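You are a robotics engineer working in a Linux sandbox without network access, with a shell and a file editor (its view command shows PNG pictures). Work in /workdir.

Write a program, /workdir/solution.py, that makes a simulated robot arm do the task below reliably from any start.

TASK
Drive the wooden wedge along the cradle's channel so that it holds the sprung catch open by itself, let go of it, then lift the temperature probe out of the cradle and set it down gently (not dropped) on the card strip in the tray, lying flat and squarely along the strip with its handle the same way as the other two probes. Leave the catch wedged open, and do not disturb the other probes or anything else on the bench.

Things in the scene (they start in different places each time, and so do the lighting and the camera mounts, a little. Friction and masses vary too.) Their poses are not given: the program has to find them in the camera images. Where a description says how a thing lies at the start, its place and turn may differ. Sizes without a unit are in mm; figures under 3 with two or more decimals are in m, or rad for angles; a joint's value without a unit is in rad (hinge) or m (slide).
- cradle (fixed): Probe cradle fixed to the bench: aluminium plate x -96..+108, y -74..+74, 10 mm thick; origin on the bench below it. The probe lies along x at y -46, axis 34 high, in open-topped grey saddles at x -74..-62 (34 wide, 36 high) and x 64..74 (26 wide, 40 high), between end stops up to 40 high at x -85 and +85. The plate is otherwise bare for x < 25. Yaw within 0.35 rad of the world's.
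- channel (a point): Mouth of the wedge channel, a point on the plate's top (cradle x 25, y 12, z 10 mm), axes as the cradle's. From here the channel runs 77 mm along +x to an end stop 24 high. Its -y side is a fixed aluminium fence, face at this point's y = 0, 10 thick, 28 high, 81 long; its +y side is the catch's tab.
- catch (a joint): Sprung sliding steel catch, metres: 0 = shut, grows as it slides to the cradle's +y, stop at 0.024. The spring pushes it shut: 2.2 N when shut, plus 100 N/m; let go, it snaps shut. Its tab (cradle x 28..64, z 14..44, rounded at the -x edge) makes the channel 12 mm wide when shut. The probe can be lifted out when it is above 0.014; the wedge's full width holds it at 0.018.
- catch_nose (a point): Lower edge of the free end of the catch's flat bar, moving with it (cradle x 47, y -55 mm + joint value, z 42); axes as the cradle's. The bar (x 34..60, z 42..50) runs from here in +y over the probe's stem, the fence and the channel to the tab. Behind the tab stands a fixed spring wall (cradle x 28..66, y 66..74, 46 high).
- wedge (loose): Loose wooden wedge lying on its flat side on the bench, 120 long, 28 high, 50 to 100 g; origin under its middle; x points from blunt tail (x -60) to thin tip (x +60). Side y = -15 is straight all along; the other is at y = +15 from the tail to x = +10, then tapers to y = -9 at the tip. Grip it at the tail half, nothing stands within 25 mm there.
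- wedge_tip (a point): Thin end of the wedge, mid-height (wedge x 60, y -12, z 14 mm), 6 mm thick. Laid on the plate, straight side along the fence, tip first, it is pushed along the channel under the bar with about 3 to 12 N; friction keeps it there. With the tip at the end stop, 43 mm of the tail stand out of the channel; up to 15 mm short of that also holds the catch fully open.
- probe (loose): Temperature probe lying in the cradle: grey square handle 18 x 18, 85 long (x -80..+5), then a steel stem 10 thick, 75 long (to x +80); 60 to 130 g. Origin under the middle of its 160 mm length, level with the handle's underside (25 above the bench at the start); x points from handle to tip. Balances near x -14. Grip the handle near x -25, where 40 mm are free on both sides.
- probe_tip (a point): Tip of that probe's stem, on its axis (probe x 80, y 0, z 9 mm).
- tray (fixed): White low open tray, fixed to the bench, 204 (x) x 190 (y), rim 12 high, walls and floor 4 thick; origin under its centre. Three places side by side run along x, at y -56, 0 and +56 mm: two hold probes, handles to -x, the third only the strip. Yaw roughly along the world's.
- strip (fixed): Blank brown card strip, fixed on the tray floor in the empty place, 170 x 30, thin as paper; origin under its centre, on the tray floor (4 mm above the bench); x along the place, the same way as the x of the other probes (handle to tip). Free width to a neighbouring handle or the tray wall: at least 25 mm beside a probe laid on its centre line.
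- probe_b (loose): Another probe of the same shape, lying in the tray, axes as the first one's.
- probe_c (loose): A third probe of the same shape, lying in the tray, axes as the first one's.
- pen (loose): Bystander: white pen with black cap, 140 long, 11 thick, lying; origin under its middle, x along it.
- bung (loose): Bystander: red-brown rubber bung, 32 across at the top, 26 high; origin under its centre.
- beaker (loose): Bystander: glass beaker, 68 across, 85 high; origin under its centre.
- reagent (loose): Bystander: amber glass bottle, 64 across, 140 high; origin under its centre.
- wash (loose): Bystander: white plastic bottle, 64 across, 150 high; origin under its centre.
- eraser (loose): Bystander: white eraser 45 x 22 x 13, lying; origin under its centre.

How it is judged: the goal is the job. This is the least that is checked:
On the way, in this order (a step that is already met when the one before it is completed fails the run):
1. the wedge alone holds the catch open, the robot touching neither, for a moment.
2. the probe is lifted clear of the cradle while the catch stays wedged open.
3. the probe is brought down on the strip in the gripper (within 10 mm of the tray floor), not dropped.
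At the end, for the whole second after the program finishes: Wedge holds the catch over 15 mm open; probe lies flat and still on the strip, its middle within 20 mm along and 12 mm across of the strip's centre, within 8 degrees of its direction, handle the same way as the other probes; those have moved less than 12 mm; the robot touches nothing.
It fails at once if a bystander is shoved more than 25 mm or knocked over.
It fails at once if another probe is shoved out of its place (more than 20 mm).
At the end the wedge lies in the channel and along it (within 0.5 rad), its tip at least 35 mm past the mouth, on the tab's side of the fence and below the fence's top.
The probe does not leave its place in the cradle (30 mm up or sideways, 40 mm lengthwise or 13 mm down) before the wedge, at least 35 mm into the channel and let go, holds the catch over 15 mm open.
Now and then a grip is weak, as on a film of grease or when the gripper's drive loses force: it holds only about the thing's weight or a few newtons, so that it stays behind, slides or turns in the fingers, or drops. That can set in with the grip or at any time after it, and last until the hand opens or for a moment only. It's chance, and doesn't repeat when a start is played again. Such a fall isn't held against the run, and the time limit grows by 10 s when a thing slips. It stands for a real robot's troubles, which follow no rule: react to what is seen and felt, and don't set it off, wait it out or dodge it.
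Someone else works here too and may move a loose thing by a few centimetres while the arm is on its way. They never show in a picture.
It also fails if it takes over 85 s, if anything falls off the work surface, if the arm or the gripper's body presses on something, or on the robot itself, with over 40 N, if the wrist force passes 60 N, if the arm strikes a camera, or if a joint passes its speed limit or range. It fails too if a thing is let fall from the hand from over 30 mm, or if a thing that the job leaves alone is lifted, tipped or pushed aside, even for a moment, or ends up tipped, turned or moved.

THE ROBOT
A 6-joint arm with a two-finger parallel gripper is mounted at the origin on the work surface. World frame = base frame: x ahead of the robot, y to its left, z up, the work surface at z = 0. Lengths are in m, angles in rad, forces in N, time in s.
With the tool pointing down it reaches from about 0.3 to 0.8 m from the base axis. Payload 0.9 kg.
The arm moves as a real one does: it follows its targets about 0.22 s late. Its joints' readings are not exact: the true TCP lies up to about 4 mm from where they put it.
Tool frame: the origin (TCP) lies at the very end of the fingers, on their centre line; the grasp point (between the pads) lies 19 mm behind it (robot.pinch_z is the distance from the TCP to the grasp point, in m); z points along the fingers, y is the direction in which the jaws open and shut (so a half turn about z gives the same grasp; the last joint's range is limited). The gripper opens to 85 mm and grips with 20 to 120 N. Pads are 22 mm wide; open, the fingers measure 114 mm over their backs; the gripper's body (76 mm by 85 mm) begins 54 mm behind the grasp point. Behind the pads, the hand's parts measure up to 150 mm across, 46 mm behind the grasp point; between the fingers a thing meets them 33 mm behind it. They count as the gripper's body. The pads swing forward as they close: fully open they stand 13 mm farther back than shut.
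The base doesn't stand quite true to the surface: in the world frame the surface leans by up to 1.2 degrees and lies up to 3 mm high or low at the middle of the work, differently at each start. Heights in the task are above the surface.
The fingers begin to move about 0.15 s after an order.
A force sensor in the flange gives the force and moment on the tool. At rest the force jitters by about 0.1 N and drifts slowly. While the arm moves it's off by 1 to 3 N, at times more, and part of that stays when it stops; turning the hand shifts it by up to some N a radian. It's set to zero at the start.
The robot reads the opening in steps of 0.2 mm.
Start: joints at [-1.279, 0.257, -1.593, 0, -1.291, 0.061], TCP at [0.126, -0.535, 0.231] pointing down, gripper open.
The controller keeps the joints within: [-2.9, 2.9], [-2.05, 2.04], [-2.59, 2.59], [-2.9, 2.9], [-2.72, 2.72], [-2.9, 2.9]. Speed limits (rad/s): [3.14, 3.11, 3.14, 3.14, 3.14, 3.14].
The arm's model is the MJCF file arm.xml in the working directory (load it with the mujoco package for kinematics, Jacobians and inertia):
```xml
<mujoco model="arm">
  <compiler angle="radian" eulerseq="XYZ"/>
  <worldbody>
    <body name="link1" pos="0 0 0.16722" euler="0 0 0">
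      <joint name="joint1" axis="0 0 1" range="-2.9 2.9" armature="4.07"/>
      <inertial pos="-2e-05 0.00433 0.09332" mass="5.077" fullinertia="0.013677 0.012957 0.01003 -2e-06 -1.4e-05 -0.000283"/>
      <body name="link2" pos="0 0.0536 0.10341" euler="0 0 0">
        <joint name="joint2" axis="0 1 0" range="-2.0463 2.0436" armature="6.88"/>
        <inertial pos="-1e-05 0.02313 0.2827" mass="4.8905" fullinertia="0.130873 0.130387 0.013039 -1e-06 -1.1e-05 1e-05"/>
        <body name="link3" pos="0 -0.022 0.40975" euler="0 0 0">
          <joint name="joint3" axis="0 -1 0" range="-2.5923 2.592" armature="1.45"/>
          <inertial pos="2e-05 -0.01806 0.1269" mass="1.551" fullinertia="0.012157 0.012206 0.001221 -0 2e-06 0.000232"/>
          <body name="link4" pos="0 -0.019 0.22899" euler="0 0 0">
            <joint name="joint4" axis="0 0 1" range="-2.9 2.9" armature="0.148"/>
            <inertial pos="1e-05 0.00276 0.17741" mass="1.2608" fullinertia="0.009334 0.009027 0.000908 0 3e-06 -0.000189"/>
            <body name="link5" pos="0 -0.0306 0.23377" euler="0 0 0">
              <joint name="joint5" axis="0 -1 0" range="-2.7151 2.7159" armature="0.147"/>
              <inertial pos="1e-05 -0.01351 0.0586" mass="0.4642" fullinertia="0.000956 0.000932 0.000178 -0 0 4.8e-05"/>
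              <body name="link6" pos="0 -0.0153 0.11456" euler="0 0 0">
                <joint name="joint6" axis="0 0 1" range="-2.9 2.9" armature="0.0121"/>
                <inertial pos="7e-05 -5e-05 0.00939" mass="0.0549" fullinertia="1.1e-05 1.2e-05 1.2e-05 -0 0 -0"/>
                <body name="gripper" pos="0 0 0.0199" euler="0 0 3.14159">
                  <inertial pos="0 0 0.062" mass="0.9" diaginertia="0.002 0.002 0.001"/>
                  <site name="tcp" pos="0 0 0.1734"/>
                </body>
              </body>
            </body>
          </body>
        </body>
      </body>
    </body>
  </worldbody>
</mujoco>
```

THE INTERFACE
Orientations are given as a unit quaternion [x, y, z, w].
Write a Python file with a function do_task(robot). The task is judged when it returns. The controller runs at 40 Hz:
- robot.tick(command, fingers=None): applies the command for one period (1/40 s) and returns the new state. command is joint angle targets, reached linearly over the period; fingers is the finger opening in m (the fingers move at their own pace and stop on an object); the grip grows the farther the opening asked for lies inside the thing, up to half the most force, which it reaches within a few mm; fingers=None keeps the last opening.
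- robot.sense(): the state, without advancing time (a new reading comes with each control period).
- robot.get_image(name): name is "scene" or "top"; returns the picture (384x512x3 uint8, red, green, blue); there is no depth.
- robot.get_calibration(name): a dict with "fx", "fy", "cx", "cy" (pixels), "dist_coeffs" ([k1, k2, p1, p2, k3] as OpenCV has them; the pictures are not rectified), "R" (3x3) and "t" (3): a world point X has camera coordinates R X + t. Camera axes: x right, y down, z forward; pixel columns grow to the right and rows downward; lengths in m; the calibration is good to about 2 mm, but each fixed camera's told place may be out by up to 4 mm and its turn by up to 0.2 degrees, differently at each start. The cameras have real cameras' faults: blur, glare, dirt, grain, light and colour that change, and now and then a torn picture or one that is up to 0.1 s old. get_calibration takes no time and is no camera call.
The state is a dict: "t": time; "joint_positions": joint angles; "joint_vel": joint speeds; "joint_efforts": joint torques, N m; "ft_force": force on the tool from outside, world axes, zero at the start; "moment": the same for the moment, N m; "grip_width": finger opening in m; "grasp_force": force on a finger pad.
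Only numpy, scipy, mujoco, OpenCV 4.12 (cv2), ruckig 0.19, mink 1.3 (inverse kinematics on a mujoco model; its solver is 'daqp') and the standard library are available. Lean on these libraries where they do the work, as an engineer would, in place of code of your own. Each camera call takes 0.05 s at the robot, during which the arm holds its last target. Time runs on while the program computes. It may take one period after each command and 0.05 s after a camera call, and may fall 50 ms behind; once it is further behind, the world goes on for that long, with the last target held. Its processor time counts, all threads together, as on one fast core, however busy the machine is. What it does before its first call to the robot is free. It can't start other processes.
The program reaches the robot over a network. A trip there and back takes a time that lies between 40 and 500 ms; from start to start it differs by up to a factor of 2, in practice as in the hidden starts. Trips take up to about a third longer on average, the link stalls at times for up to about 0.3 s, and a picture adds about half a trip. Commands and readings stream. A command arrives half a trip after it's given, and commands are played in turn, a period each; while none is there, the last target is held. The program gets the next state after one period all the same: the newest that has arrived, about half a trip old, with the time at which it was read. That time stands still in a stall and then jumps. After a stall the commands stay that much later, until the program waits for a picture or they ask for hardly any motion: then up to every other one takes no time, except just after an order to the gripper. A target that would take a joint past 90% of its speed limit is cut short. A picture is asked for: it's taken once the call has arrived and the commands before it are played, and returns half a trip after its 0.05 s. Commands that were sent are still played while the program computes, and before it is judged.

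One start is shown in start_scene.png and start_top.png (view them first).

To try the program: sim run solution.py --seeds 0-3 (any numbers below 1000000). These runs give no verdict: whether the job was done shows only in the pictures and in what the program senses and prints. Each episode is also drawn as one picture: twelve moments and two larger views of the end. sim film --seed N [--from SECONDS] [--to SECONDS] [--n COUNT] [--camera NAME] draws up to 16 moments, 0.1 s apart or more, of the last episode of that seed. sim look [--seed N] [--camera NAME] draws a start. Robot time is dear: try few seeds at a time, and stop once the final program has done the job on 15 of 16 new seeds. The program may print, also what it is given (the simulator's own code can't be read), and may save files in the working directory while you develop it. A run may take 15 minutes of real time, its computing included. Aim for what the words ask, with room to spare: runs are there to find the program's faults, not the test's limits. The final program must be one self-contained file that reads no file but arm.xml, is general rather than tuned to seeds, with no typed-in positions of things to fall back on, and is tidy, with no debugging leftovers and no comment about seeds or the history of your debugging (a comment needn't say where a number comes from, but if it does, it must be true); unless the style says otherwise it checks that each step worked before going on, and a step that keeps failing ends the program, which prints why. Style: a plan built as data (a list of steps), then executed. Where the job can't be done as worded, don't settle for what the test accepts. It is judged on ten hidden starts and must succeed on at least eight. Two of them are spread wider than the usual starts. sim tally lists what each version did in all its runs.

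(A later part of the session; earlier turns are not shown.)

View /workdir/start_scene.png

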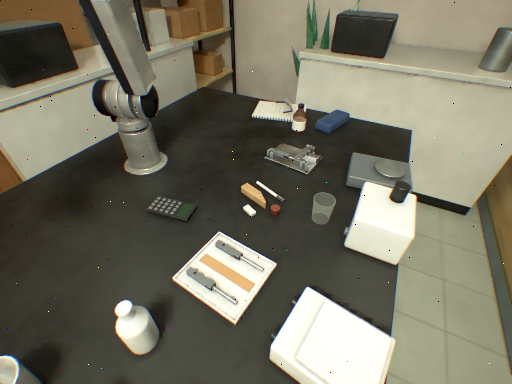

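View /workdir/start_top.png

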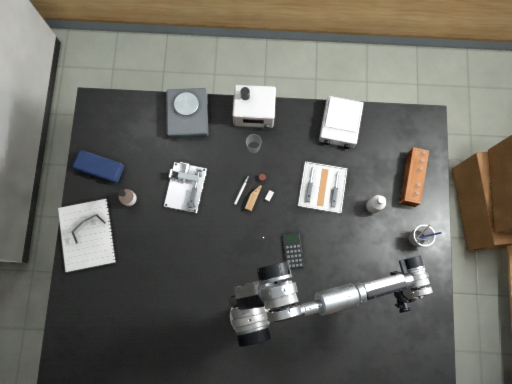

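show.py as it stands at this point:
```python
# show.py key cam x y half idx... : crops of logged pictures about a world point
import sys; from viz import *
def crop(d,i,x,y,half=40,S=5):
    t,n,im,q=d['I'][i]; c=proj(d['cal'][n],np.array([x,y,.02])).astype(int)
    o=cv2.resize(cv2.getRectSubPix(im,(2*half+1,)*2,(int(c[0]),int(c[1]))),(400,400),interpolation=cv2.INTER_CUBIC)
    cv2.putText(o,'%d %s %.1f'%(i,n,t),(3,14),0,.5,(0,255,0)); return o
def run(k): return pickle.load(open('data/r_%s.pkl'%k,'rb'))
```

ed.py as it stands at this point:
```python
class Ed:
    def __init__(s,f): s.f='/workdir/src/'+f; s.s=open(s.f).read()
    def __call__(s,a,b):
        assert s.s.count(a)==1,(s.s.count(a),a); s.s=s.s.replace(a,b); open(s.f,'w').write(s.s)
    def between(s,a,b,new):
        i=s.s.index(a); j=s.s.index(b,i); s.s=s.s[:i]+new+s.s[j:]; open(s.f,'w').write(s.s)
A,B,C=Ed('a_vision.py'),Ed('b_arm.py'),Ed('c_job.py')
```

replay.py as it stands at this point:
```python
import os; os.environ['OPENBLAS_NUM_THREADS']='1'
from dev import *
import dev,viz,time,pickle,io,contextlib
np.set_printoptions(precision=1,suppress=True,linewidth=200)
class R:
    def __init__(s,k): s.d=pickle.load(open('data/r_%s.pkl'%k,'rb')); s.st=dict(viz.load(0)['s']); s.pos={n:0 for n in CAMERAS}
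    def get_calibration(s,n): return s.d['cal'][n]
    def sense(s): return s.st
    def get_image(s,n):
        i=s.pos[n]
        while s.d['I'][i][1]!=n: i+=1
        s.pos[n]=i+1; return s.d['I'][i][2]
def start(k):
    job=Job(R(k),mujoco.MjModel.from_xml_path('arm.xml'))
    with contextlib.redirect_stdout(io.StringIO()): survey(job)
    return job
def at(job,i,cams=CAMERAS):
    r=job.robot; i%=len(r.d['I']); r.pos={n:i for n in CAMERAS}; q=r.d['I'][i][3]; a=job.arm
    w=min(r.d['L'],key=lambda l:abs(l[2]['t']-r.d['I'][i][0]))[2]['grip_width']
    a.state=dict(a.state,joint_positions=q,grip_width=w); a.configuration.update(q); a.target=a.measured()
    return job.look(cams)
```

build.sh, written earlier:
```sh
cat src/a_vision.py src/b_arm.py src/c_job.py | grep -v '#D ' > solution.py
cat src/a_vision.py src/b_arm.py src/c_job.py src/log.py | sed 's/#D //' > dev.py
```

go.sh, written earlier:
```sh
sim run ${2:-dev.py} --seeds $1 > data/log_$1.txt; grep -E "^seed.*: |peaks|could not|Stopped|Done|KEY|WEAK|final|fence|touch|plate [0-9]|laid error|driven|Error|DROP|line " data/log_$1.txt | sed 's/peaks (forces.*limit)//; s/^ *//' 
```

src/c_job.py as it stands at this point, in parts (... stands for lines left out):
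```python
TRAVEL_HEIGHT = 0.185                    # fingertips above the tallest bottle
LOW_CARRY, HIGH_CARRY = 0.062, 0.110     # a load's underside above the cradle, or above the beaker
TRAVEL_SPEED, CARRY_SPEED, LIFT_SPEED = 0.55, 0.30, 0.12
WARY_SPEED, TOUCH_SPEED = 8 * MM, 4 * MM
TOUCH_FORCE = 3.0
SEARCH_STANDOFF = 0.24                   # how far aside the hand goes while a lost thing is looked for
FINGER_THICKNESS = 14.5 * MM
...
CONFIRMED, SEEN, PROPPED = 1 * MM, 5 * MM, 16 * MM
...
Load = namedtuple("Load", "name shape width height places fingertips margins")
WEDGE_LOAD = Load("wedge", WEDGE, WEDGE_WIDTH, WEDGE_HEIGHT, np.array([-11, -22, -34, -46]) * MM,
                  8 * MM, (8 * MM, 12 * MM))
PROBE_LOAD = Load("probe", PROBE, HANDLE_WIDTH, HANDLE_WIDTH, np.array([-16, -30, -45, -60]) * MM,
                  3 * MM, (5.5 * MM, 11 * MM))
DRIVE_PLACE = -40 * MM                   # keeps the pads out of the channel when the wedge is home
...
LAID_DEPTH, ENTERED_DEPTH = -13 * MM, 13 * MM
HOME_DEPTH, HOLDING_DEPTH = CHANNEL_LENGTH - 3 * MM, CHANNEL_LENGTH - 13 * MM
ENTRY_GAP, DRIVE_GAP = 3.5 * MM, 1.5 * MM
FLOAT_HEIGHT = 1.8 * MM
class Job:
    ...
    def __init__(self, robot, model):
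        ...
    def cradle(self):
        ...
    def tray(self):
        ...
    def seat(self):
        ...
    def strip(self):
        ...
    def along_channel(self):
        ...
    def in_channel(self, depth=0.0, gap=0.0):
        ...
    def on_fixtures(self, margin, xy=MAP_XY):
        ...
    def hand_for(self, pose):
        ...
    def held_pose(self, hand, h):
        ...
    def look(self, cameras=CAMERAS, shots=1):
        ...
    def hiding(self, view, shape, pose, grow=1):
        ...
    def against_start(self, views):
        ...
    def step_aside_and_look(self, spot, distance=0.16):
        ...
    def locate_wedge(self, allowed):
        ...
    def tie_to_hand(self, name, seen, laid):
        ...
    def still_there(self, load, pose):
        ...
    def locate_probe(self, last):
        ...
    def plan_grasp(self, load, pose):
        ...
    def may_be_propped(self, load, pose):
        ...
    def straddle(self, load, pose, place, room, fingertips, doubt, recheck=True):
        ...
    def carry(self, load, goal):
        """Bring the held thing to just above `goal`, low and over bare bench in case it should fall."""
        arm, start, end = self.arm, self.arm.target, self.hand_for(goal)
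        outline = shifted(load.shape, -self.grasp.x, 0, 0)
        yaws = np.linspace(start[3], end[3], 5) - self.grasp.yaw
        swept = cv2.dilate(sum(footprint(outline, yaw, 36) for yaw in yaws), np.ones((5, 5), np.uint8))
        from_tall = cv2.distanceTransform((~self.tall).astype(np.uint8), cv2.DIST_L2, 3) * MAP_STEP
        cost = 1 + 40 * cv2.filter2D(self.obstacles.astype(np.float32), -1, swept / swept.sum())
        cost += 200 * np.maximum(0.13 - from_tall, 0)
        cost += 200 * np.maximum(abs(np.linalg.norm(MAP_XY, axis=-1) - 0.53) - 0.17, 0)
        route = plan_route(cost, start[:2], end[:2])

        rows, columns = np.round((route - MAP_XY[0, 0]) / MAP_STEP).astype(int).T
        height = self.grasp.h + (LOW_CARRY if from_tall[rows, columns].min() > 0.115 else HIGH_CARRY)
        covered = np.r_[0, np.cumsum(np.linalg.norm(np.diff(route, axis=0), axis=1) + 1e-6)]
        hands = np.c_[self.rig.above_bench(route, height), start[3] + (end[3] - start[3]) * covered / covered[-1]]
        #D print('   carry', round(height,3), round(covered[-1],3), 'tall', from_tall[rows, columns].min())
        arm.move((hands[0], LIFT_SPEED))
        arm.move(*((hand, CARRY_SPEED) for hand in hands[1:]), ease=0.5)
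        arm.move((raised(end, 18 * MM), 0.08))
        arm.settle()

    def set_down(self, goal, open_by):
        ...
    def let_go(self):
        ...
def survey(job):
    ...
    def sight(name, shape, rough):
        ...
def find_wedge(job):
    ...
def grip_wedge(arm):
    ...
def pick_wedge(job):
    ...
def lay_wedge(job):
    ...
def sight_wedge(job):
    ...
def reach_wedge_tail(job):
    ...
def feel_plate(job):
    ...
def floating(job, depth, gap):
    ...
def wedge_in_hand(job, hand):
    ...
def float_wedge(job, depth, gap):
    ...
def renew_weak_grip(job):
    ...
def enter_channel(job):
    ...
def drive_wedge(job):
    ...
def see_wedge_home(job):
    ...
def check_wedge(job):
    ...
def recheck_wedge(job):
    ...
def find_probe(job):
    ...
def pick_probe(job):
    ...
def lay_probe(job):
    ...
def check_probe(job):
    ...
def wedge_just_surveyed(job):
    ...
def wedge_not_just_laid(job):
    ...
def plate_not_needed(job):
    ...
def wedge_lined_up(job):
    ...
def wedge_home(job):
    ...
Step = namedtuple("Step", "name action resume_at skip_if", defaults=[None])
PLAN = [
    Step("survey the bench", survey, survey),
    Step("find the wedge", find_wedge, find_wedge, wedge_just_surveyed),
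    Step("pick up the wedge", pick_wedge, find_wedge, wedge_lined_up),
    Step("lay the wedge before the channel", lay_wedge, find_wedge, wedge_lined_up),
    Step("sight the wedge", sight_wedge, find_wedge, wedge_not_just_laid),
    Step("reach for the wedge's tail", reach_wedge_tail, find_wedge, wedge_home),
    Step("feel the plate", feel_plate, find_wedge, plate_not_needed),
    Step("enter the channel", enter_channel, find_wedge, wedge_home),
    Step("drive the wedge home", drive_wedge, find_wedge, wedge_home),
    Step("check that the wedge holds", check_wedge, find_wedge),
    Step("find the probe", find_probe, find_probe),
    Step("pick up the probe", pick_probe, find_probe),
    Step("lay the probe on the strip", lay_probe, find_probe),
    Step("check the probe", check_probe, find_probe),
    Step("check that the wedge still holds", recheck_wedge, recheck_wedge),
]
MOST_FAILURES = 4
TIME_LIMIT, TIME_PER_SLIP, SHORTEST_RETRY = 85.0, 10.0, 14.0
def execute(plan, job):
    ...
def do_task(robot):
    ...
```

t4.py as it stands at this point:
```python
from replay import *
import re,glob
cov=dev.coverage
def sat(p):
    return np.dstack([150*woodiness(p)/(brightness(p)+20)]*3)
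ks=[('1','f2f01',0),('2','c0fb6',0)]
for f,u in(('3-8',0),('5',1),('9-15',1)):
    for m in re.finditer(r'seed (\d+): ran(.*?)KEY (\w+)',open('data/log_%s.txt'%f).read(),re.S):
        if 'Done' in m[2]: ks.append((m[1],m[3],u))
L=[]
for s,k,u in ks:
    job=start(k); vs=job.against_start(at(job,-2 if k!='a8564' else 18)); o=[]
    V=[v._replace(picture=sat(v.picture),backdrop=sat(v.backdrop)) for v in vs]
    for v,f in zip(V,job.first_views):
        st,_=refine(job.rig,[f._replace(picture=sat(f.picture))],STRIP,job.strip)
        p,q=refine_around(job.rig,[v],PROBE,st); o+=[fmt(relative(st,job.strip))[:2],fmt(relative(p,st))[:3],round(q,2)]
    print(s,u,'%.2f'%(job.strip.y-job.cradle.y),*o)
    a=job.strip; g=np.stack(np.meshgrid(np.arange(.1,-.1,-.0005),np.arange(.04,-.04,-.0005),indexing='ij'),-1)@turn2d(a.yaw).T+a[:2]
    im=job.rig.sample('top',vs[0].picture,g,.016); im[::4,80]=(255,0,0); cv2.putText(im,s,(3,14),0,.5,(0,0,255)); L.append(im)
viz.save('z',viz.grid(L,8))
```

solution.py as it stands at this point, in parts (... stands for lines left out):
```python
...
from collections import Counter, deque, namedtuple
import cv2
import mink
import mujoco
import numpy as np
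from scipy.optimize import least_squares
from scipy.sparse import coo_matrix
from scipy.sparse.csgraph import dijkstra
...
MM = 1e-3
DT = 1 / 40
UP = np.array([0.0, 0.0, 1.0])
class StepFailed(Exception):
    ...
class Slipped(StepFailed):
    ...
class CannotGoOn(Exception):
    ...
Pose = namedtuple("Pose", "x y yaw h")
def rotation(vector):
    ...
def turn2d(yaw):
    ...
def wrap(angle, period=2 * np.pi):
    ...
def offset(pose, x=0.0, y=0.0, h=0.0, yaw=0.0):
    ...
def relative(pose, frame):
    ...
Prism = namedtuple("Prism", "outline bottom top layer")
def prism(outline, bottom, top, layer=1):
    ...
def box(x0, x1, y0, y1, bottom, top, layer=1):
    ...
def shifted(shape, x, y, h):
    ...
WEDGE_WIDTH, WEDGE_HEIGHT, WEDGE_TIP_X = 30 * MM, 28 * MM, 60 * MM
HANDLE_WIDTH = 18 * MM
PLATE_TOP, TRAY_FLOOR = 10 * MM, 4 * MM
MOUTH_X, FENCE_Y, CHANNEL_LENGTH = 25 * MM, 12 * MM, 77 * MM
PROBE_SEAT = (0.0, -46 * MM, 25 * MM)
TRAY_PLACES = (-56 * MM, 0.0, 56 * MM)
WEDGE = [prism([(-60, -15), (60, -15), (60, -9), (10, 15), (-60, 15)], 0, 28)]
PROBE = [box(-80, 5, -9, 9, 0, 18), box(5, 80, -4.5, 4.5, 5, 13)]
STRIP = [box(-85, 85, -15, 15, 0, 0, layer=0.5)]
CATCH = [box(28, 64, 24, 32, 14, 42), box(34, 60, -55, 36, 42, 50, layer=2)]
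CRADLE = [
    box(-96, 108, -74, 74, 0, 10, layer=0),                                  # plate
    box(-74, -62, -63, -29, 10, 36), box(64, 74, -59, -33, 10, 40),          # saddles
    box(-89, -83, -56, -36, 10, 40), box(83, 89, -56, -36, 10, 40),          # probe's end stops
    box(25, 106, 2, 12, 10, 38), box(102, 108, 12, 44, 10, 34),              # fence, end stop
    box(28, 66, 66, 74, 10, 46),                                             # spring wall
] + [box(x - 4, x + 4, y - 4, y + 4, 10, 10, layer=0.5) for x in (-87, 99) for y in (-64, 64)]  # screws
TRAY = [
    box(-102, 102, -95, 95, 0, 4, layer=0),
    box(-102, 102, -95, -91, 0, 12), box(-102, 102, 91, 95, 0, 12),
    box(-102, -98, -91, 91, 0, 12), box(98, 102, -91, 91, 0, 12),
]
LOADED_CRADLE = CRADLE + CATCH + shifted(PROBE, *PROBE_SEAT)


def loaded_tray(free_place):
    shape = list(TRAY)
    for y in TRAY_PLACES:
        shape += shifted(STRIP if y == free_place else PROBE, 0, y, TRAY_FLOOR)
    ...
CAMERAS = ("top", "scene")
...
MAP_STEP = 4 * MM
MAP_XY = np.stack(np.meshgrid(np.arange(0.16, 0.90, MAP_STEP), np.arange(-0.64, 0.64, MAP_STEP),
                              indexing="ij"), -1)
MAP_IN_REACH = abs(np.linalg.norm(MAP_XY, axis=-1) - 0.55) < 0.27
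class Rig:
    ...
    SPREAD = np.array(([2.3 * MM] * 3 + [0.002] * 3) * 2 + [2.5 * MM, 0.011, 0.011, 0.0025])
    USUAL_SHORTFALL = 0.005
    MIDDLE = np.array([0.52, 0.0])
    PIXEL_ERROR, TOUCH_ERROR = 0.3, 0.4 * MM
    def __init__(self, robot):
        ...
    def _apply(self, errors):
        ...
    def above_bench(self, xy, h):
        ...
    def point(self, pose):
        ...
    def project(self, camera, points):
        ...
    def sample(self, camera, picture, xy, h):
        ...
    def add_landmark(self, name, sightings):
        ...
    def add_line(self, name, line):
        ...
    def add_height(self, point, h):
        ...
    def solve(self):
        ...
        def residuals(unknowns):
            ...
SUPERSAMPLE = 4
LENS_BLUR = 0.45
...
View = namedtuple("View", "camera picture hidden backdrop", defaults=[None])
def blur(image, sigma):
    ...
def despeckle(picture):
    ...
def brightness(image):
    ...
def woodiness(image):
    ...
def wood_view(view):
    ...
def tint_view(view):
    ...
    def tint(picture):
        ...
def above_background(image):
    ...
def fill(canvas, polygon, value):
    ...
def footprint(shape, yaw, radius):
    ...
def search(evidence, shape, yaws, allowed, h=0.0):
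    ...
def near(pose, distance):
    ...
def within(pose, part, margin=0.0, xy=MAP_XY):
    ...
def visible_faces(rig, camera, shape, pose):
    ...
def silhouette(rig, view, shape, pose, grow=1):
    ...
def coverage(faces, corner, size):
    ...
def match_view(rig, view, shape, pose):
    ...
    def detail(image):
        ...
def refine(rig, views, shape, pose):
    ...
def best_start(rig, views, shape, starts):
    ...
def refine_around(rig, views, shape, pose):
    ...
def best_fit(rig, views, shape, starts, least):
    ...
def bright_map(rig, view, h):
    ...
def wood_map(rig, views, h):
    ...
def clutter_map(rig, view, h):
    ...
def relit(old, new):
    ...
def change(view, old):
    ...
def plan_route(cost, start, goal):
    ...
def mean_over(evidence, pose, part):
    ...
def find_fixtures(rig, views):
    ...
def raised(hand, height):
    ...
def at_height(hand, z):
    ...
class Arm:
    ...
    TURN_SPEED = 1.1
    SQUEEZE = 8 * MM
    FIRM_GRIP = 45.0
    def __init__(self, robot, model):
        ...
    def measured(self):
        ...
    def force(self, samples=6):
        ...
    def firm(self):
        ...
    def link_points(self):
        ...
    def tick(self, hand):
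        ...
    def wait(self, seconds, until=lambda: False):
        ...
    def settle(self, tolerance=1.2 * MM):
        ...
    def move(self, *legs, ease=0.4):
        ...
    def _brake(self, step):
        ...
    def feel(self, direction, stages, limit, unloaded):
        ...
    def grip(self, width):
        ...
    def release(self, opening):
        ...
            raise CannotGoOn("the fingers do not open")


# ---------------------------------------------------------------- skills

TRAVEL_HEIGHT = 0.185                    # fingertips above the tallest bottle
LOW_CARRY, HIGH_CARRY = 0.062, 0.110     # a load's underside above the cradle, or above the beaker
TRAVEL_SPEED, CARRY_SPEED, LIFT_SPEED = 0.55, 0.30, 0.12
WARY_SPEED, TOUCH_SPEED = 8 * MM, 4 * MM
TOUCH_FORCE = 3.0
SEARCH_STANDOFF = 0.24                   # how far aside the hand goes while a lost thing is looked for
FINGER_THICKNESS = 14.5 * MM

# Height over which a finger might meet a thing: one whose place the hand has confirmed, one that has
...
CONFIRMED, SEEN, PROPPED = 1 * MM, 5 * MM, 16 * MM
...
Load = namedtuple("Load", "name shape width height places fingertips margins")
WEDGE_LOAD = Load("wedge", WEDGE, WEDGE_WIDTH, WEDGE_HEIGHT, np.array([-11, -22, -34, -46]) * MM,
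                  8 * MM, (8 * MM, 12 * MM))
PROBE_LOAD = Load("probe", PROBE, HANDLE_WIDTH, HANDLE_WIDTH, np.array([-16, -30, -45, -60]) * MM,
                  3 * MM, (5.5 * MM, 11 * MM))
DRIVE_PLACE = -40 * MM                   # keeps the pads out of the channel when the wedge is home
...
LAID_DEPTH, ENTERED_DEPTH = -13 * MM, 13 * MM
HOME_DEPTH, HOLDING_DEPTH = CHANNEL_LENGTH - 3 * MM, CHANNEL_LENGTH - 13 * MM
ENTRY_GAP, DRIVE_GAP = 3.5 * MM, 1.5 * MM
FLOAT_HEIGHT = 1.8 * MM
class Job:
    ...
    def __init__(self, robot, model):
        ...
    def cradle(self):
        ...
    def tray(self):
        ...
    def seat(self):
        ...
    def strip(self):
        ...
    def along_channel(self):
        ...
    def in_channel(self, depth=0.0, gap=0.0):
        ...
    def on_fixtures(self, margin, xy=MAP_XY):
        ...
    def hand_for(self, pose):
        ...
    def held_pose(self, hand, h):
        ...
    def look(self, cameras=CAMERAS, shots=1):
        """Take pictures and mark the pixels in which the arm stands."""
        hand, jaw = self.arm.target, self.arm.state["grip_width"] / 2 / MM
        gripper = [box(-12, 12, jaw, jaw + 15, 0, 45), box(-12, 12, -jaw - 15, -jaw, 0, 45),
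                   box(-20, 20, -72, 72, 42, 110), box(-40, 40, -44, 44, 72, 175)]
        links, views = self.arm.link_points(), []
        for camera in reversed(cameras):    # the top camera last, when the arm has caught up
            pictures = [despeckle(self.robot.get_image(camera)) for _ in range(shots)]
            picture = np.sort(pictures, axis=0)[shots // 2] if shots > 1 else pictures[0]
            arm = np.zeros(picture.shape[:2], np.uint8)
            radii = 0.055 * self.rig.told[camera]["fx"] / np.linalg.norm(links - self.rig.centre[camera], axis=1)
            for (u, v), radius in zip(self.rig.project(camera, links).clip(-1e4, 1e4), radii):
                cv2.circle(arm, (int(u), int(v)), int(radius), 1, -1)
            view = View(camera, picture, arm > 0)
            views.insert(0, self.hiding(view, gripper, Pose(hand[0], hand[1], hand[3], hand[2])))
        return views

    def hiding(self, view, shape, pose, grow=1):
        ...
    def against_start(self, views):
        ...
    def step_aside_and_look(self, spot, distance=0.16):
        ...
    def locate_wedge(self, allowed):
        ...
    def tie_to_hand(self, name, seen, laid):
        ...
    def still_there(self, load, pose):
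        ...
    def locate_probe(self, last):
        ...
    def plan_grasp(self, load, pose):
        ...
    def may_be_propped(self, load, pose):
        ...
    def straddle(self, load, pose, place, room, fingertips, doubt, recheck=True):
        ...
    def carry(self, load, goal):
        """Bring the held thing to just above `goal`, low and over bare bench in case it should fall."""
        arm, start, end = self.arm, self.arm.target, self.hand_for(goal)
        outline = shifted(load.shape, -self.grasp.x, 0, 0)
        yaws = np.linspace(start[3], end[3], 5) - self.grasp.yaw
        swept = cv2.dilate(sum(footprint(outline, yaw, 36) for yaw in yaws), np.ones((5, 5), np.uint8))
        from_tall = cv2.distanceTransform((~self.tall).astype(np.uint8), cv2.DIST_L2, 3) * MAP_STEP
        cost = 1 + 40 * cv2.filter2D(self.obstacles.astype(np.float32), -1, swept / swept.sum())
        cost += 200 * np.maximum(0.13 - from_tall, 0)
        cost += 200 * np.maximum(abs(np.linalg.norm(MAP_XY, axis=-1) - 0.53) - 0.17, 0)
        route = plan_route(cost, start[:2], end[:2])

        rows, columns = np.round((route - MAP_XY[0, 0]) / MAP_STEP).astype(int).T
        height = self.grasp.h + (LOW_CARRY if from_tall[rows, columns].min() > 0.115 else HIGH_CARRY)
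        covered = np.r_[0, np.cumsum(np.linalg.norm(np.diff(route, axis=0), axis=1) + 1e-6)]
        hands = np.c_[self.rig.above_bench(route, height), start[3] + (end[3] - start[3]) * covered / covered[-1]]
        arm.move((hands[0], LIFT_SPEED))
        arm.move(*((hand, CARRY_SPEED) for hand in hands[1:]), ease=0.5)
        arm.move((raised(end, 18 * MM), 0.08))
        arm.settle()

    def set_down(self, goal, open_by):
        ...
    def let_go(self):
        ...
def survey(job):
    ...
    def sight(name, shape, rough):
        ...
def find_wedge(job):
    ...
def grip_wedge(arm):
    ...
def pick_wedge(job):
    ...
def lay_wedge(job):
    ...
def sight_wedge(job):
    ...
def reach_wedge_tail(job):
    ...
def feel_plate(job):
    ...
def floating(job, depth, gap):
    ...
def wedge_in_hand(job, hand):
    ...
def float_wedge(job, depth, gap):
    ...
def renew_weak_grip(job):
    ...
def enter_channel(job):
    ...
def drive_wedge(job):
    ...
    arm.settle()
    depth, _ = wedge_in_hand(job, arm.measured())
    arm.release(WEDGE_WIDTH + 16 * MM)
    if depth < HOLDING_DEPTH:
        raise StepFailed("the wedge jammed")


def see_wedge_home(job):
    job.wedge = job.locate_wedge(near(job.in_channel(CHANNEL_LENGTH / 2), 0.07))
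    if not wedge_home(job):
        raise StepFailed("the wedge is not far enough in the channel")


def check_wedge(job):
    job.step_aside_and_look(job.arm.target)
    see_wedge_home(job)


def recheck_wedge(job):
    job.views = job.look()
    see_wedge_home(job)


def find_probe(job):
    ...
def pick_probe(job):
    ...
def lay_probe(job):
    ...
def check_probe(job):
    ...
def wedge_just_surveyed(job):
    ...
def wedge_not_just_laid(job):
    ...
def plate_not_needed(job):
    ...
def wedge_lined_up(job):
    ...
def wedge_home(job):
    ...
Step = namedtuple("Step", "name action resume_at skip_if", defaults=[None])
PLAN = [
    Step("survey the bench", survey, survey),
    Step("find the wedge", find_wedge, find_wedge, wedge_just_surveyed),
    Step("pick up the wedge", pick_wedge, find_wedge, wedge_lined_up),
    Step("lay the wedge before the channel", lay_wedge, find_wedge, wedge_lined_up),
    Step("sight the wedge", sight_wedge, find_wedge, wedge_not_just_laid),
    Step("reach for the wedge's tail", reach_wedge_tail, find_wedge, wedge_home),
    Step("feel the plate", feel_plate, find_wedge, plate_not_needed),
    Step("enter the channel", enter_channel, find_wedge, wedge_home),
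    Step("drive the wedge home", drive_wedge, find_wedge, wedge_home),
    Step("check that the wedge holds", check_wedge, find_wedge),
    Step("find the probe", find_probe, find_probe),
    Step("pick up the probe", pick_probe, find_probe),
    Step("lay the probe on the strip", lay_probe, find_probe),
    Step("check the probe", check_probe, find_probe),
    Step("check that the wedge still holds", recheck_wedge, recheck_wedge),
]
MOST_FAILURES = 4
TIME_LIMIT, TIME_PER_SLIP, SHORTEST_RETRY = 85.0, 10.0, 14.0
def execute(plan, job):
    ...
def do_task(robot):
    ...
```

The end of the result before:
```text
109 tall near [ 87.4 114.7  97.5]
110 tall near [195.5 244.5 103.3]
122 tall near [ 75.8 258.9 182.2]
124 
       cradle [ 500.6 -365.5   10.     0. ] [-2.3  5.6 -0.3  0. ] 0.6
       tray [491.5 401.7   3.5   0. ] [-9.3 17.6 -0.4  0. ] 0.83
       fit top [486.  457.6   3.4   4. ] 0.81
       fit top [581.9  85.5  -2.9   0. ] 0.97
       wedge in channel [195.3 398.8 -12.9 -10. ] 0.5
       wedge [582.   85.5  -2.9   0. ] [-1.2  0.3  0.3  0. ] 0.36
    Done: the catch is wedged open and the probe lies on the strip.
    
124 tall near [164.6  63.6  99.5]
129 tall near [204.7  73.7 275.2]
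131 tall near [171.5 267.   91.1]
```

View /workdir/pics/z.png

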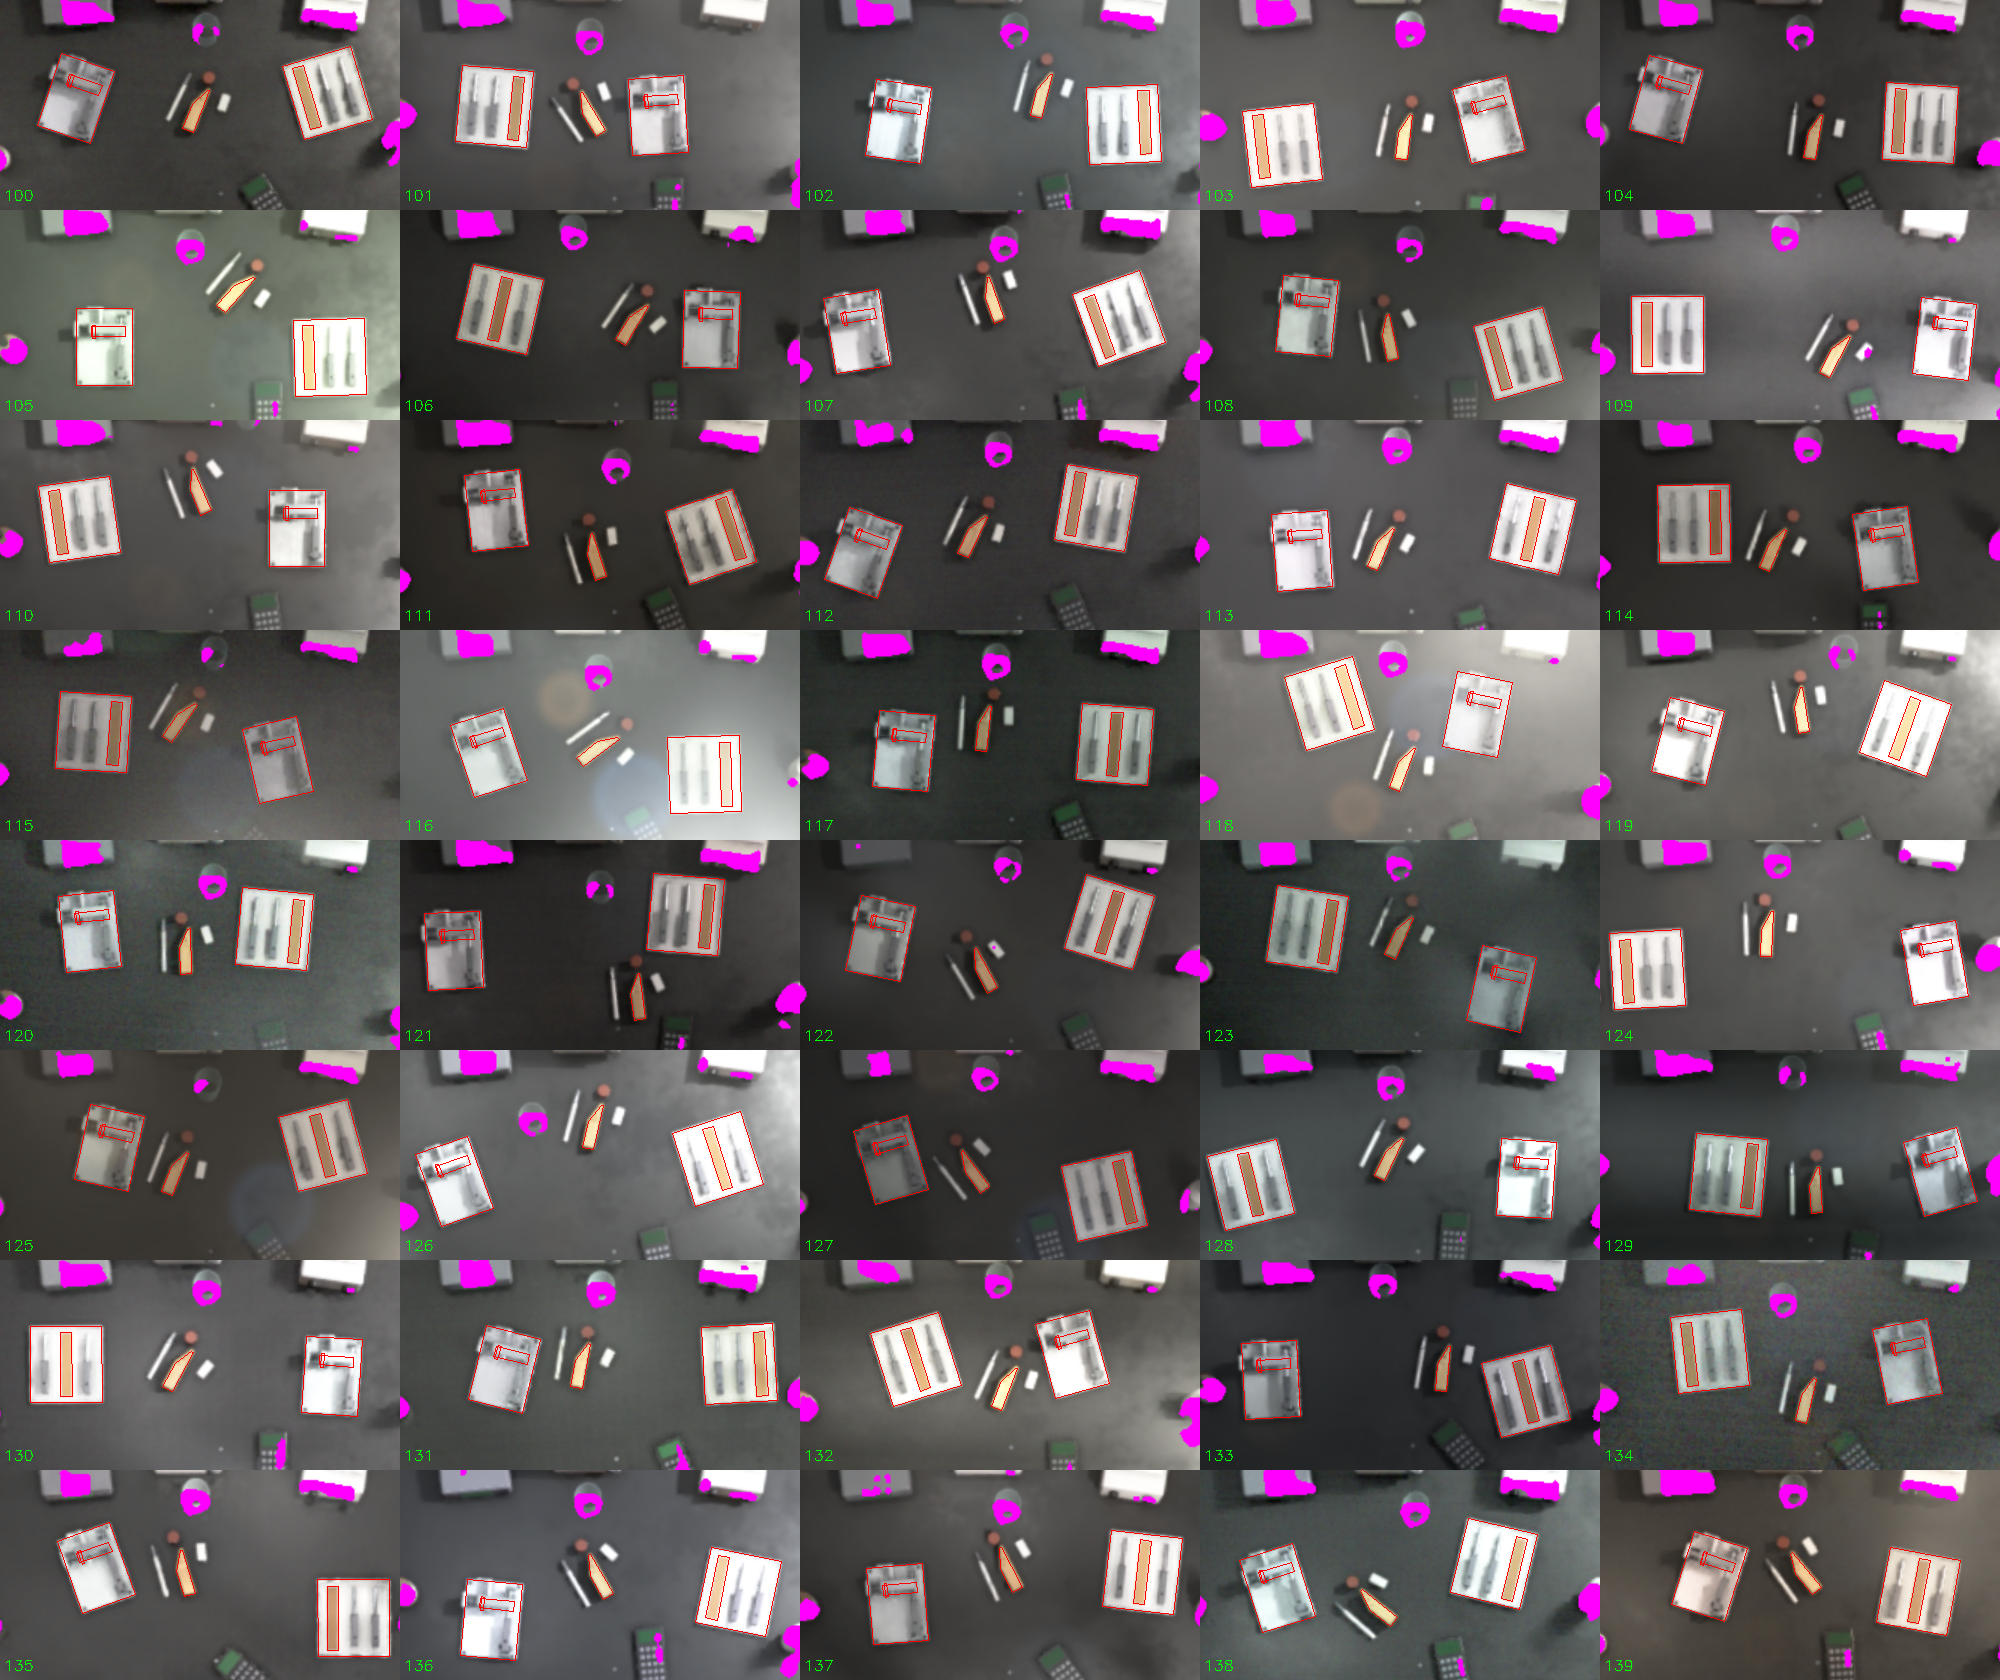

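```bash
cd /workdir; for s in 116 118 124 126; do sh go.sh $s; done; grep -h "fit " data/log_116.txt; sim tally | tail -12; grep drawn data/log_124.txt
```

```text
seed 116: ran (54.43 s, 1.71 s of it while the program computed)
: {'wrist_N': 19.84, 'joint_speed': 0.42}
touch 15.8167 1.3
laid error [2.3 3.9 0.4 0. ]
plate 24.1333 4.3
fence 30.0333 0.8
driven 34.2083 72.9 [-2.3 -1.3 -0.5]
touch 49.8167 -0.4
final [-1.   1.6 -0.1  0. ]
Done: the catch is wedged open and the probe lies on the strip.
KEY 40d8a
seed 118: ran (51.27 s, 1.84 s of it while the program computed)
: {'wrist_N': 24.41, 'joint_speed': 0.44}
touch 15.35 0.2
laid error [ 3.1 -4.9  1.2  0. ]
plate 23.9917 2.2
fence 29.9417 0.3
driven 34.0917 73.0 [-2.5 -3.9 -0.5]
touch 46.95 2.7
final [3.5 2.  0.5 0. ]
Done: the catch is wedged open and the probe lies on the strip.
KEY ee1d0
seed 124: ran (57.77 s, 1.52 s of it while the program computed)
: {'wrist_N': 17.79, 'joint_speed': 0.41}
touch 14.925 3.6
laid error [-1.5  1.4  1.1  0. ]
plate 23.7083 1.1
fence 32.0083 -1.6
driven 36.9083 70.8 [-7.4  5.   6.6]
touch 53.575 0.2
final [ 2.5  1.7 -0.4  0. ]
Done: the catch is wedged open and the probe lies on the strip.
WEAK (25.4083, 36.20117247104645) (46.65, 17.68367886543274) (53.55, 18.719504177570343)
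KEY 3aede
seed 126: ran (61.97 s, 1.62 s of it while the program computed)
: {'wrist_N': 22.51, 'joint_speed': 0.38}
touch 18.9667 -4.7
laid error [0.3 2.2 0.3 0. ]
plate 29.6333 -5.1
fence 38.0583 -0.6
driven 42.2333 72.9 [ 0.5 -3.8 -0.8]
touch 57.3583 1.5
final [ 0.  -0.7 -0.2  0. ]
Done: the catch is wedged open and the probe lies on the strip.
WEAK (31.4333, 26.61162167787552) (51.4583, 15.126729011535645) (57.3333, 15.450350471173806)
KEY 12714
       fit top [ 445.2 -337.3    1.6    4. ] 0.8
       fit top [517.    2.3 -52.4   0. ] 0.94
       fit top [445.1 310.7  18.4  10. ] 0.95
       fit top [528.5 328.1  18.2  10. ] 0.85
       fit top [ 447.7 -337.4    1.6    4. ] 0.93
       fit top [528.1 328.1  18.3  10. ] 0.85
version 1, grab.py: 2 runs, on seeds 0-1; peak wrist force 0 N, highest fall 0 mm, largest shift of a thing to be left alone 0 mm
version 2, grab.py: 10 runs, on seeds 2-11; peak wrist force 0 N, highest fall 0 mm, largest shift of a thing to be left alone 0 mm
version 3, dev.py: 1 runs, on seeds 11; peak wrist force 26 N, highest fall 0 mm, largest shift of a thing to be left alone 0 mm
version 4, dev.py: 4 runs, on seeds 0-3; peak wrist force 23 N, highest fall 0 mm, largest shift of a thing to be left alone 0 mm
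version 5, dev.py: 6 runs, on seeds 3-8; peak wrist force 21 N, highest fall 0 mm, largest shift of a thing to be left alone 0 mm
version 6, dev.py: 8 runs, on seeds 5,9-15; peak wrist force 26 N, highest fall 0 mm, largest shift of a thing to be left alone 0 mm
version 7, devdrop.py: 6 runs, on seeds 16-21; peak wrist force 43 N, highest fall 49 mm, largest shift of a thing to be left alone 2 mm
version 8, devdrop.py: 6 runs, on seeds 22-27; peak wrist force 24 N, highest fall 58 mm, largest shift of a thing to be left alone 38 mm
version 9, devsurvey.py: 40 runs, on seeds 100-139; peak wrist force 0 N, highest fall 0 mm, largest shift of a thing to be left alone 0 mm
version 10, dev.py: 4 runs, on seeds 116,118,124,126; peak wrist force 24 N, highest fall 0 mm, largest shift of a thing to be left alone 0 mm
The program as it stands hasn't run.
seed 124 drawn, picture: /workdir/pics/film_86_124.png
```

```bash
cd /workdir; python - <<'E'
from show import *
L=[]
for k in('ef413','b5216','00ae2','70995','7d2f8','03cb0'):
    d=run(k); S=[i for i in d['I'] if i[1]=='scene']
    a,b=[ortho(i[2],d['cal']['scene'],.2,.82,-.62,.62,.01,.002).astype(float).mean(-1) for i in(S[0],S[-1])]
    L.append(np.dstack([a,b,b]))
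save('z',grid(L,3))
E
```

View /workdir/pics/z.png

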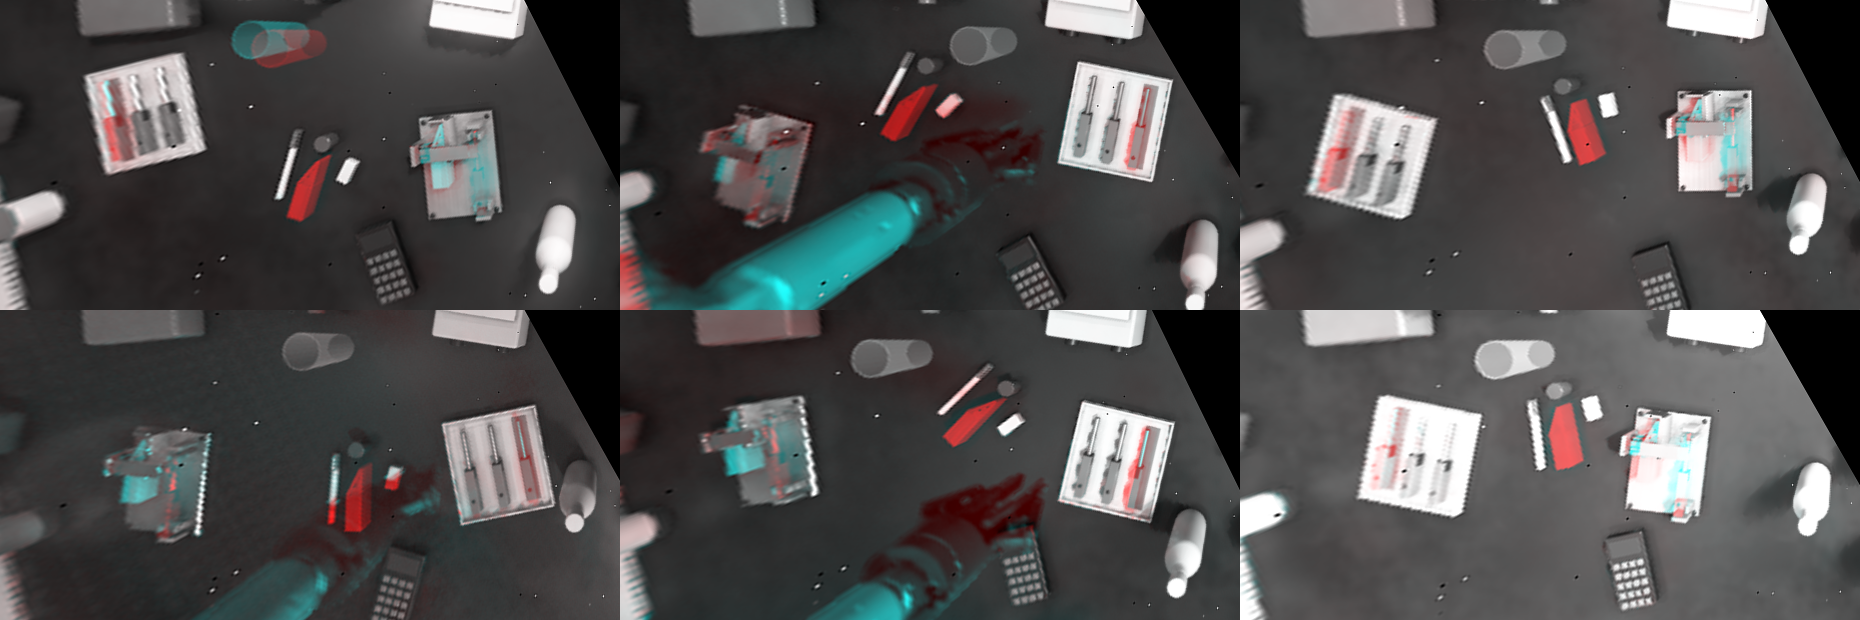

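```bash
cd /workdir; sim film --seed 22 --from 61.5 --to 64.3 --n 8; python - <<'E'
from ed import *
C.between("        outline = shifted(load.shape","        covered = np.r_",'''        outline = shifted(load.shape, -self.grasp.x, 0, 0)
        yaws = np.linspace(start[3], end[3], 9) - self.grasp.yaw
        swept, swept_with_hand = (sum(footprint(shape, yaw, 38) for yaw in yaws) for shape in (outline, outline + HAND))
        collides = cv2.filter2D(self.tall.astype(np.float32), -1, swept_with_hand) > 0.5
        clearance = cv2.distanceTransform((~collides).astype(np.uint8), cv2.DIST_L2, 3) * MAP_STEP
        cost = 1 + 40 * cv2.filter2D(blur(self.obstacles.astype(np.float32), 1.5), -1, swept / swept.sum())
        cost += 200 * collides + 300 * np.maximum(1.3 * TALL_CLEARANCE - clearance, 0)
        cost += 200 * np.maximum(abs(np.linalg.norm(MAP_XY, axis=-1) - 0.53) - 0.17, 0)    # keep within easy reach
        route = plan_route(cost, start[:2], end[:2])

        rows, columns = np.round((route - MAP_XY[0, 0]) / MAP_STEP).astype(int).T
        height = self.grasp.h + (LOW_CARRY if clearance[rows, columns].min() > TALL_CLEARANCE else HIGH_CARRY)
''')
C("from_tall[rows, columns].min())","clearance[rows, columns].min())")
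C("TRAVEL_SPEED, CARRY","TALL_CLEARANCE = 50 * MM                 # room that a low load and the hand keep from tall things\nTRAVEL_SPEED, CARRY")
C('''        gripper = [box(-12, 12, jaw, jaw + 15, 0, 45), box(-12, 12, -jaw - 15, -jaw, 0, 45),
                   box(-20, 20, -72, 72, 42, 110), box(-40, 40, -44, 44, 72, 175)]''','''        gripper = HAND + [box(-12, 12, jaw, jaw + 15, 0, 45), box(-12, 12, -jaw - 15, -jaw, 0, 45)]''')
A("LOADED_CRADLE = ","HAND = [box(-20, 20, -72, 72, 42, 110), box(-40, 40, -44, 44, 72, 175)]    # knuckles and body, from the TCP\nLOADED_CRADLE = ")
C('''    job.views = job.look()
    see_wedge_home(job)
''','''    try:
        see_wedge_home(job)
    except StepFailed:    # the arm may have been in the way
        job.step_aside_and_look(job.wedge)
        see_wedge_home(job)
''')
E
sh build.sh; cat > t5.py <<'E'
from replay import *
import re
out=[]
for m in re.finditer(r'seed (\d+): ran(.*?)KEY (\w+)',open('data/survey.txt').read(),re.S):
    job=start(m[3]); r=job.robot; P=[]
    def tick(q,f): r.st=dict(r.st,joint_positions=q,t=r.st['t']+DT); P.append(job.arm.target); return r.st
    r.tick=tick; row=[m[1]]; T=MAP_XY[job.tall]
    for ld,a,b,x in((WEDGE_LOAD,job.wedge,job.in_channel(-.013,.003),-.011),(PROBE_LOAD,job.seat,job.strip,-.016),(PROBE_LOAD,job.seat,job.strip,-.06)):
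        job.grasp=Pose(x,0,0,.005); job.arm.move((job.hand_for(a),.5)); P.clear()
        with contextlib.redirect_stdout(io.StringIO()): job.carry(ld,b)
        o=np.concatenate([p.outline for p in ld.shape])-(x,0)
        g=min(np.linalg.norm(np.maximum(0,np.maximum(o.min(0)-l,l-o.max(0))),axis=1).min() for l in((T-p[:2])@turn2d(p[3]) for p in P))
        row.append('%s gap %3.0f %.1fs'%('HI' if max(p[2] for p in P)>.09 else 'lo',g*1e3,len(P)*DT))
    print(*row,sep=' | ')
E
python t5.py
```

```bash
cd /workdir; cp $(ls -t pics/part_*_22.png | head -1) pics/z.png
```

View /workdir/pics/z.png

```text
picture: /workdir/pics/part_2_22.png
100 | lo gap 108 4.0s | lo gap 125 4.4s | lo gap 125 5.2s
101 | lo gap  91 2.9s | lo gap  72 4.0s | lo gap  97 4.0s
102 | lo gap  93 4.2s | lo gap  68 4.9s | lo gap  72 4.9s
103 | lo gap  77 3.1s | HI gap  61 5.9s | lo gap  78 4.9s
104 | lo gap  91 4.2s | lo gap 137 4.4s | lo gap 137 4.4s
105 | lo gap 110 4.2s | lo gap  68 3.8s | HI gap  89 4.9s
106 | lo gap  79 3.1s | lo gap  61 5.0s | lo gap  89 4.9s
107 | HI gap  47 5.2s | lo gap 100 4.3s | lo gap 101 4.3s
108 | lo gap 151 3.7s | lo gap 170 4.2s | lo gap 170 4.5s
109 | HI gap  51 5.8s | HI gap  63 6.7s | HI gap  66 7.5s
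110 | lo gap 127 3.2s | HI gap  93 6.0s | HI gap  93 6.0s
111 | lo gap 144 3.8s | lo gap  93 5.4s | lo gap  90 5.5s
112 | HI gap  66 5.0s | lo gap 101 4.2s | lo gap 101 4.2s
113 | lo gap 164 3.5s | lo gap  65 4.5s | lo gap  92 4.5s
114 | HI gap  52 4.4s | lo gap  70 4.4s | lo gap  95 4.3s
115 | lo gap 108 3.4s | lo gap 140 4.1s | lo gap 140 4.9s
116 | lo gap 117 3.6s | lo gap  66 5.3s | lo gap  70 5.2s
117 | lo gap  71 3.7s | lo gap 152 4.1s | lo gap 152 4.0s
118 | lo gap 167 3.3s | HI gap  92 5.4s | HI gap  70 4.7s
119 | lo gap 100 4.2s | lo gap 138 4.3s | lo gap 138 4.3s
120 | lo gap  92 3.7s | lo gap 106 4.7s | lo gap 106 4.6s
121 | lo gap  69 4.8s | lo gap  64 5.0s | lo gap  66 4.7s
122 | HI gap  39 5.0s | lo gap  64 4.8s | lo gap  57 4.7s
123 | lo gap  90 3.4s | lo gap 108 5.2s | lo gap  99 4.2s
124 | lo gap  73 3.9s | HI gap  55 6.8s | HI gap  55 6.8s
125 | lo gap 160 3.4s | lo gap 108 5.1s | lo gap 108 5.4s
126 | HI gap  76 5.2s | lo gap  97 5.2s | lo gap 100 5.2s
127 | lo gap 167 3.6s | lo gap  88 5.2s | lo gap  89 4.9s
128 | lo gap  69 3.6s | lo gap  65 5.4s | lo gap  94 5.3s
129 | lo gap  68 3.5s | HI gap  60 5.8s | HI gap  60 5.6s
130 | lo gap  68 3.7s | lo gap  64 5.4s | lo gap  95 5.2s
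131 | lo gap  97 3.7s | HI gap  60 5.8s | HI gap  60 5.8s
132 | lo gap 108 3.1s | lo gap  70 4.4s | lo gap  93 4.2s
133 | HI gap  78 5.4s | lo gap 149 5.4s | lo gap 149 5.3s
134 | lo gap 167 3.3s | lo gap 107 5.6s | lo gap 107 5.5s
135 | lo gap  95 3.5s | lo gap 119 4.5s | lo gap 119 4.4s
136 | lo gap  99 4.1s | lo gap  68 4.3s | lo gap  93 4.2s
137 | lo gap  62 4.0s | lo gap 106 4.8s | lo gap 106 4.7s
138 | lo gap 150 3.7s | lo gap  64 4.8s | lo gap  85 4.5s
139 | lo gap  93 4.0s | lo gap  73 4.7s | lo gap  79 4.6s
```

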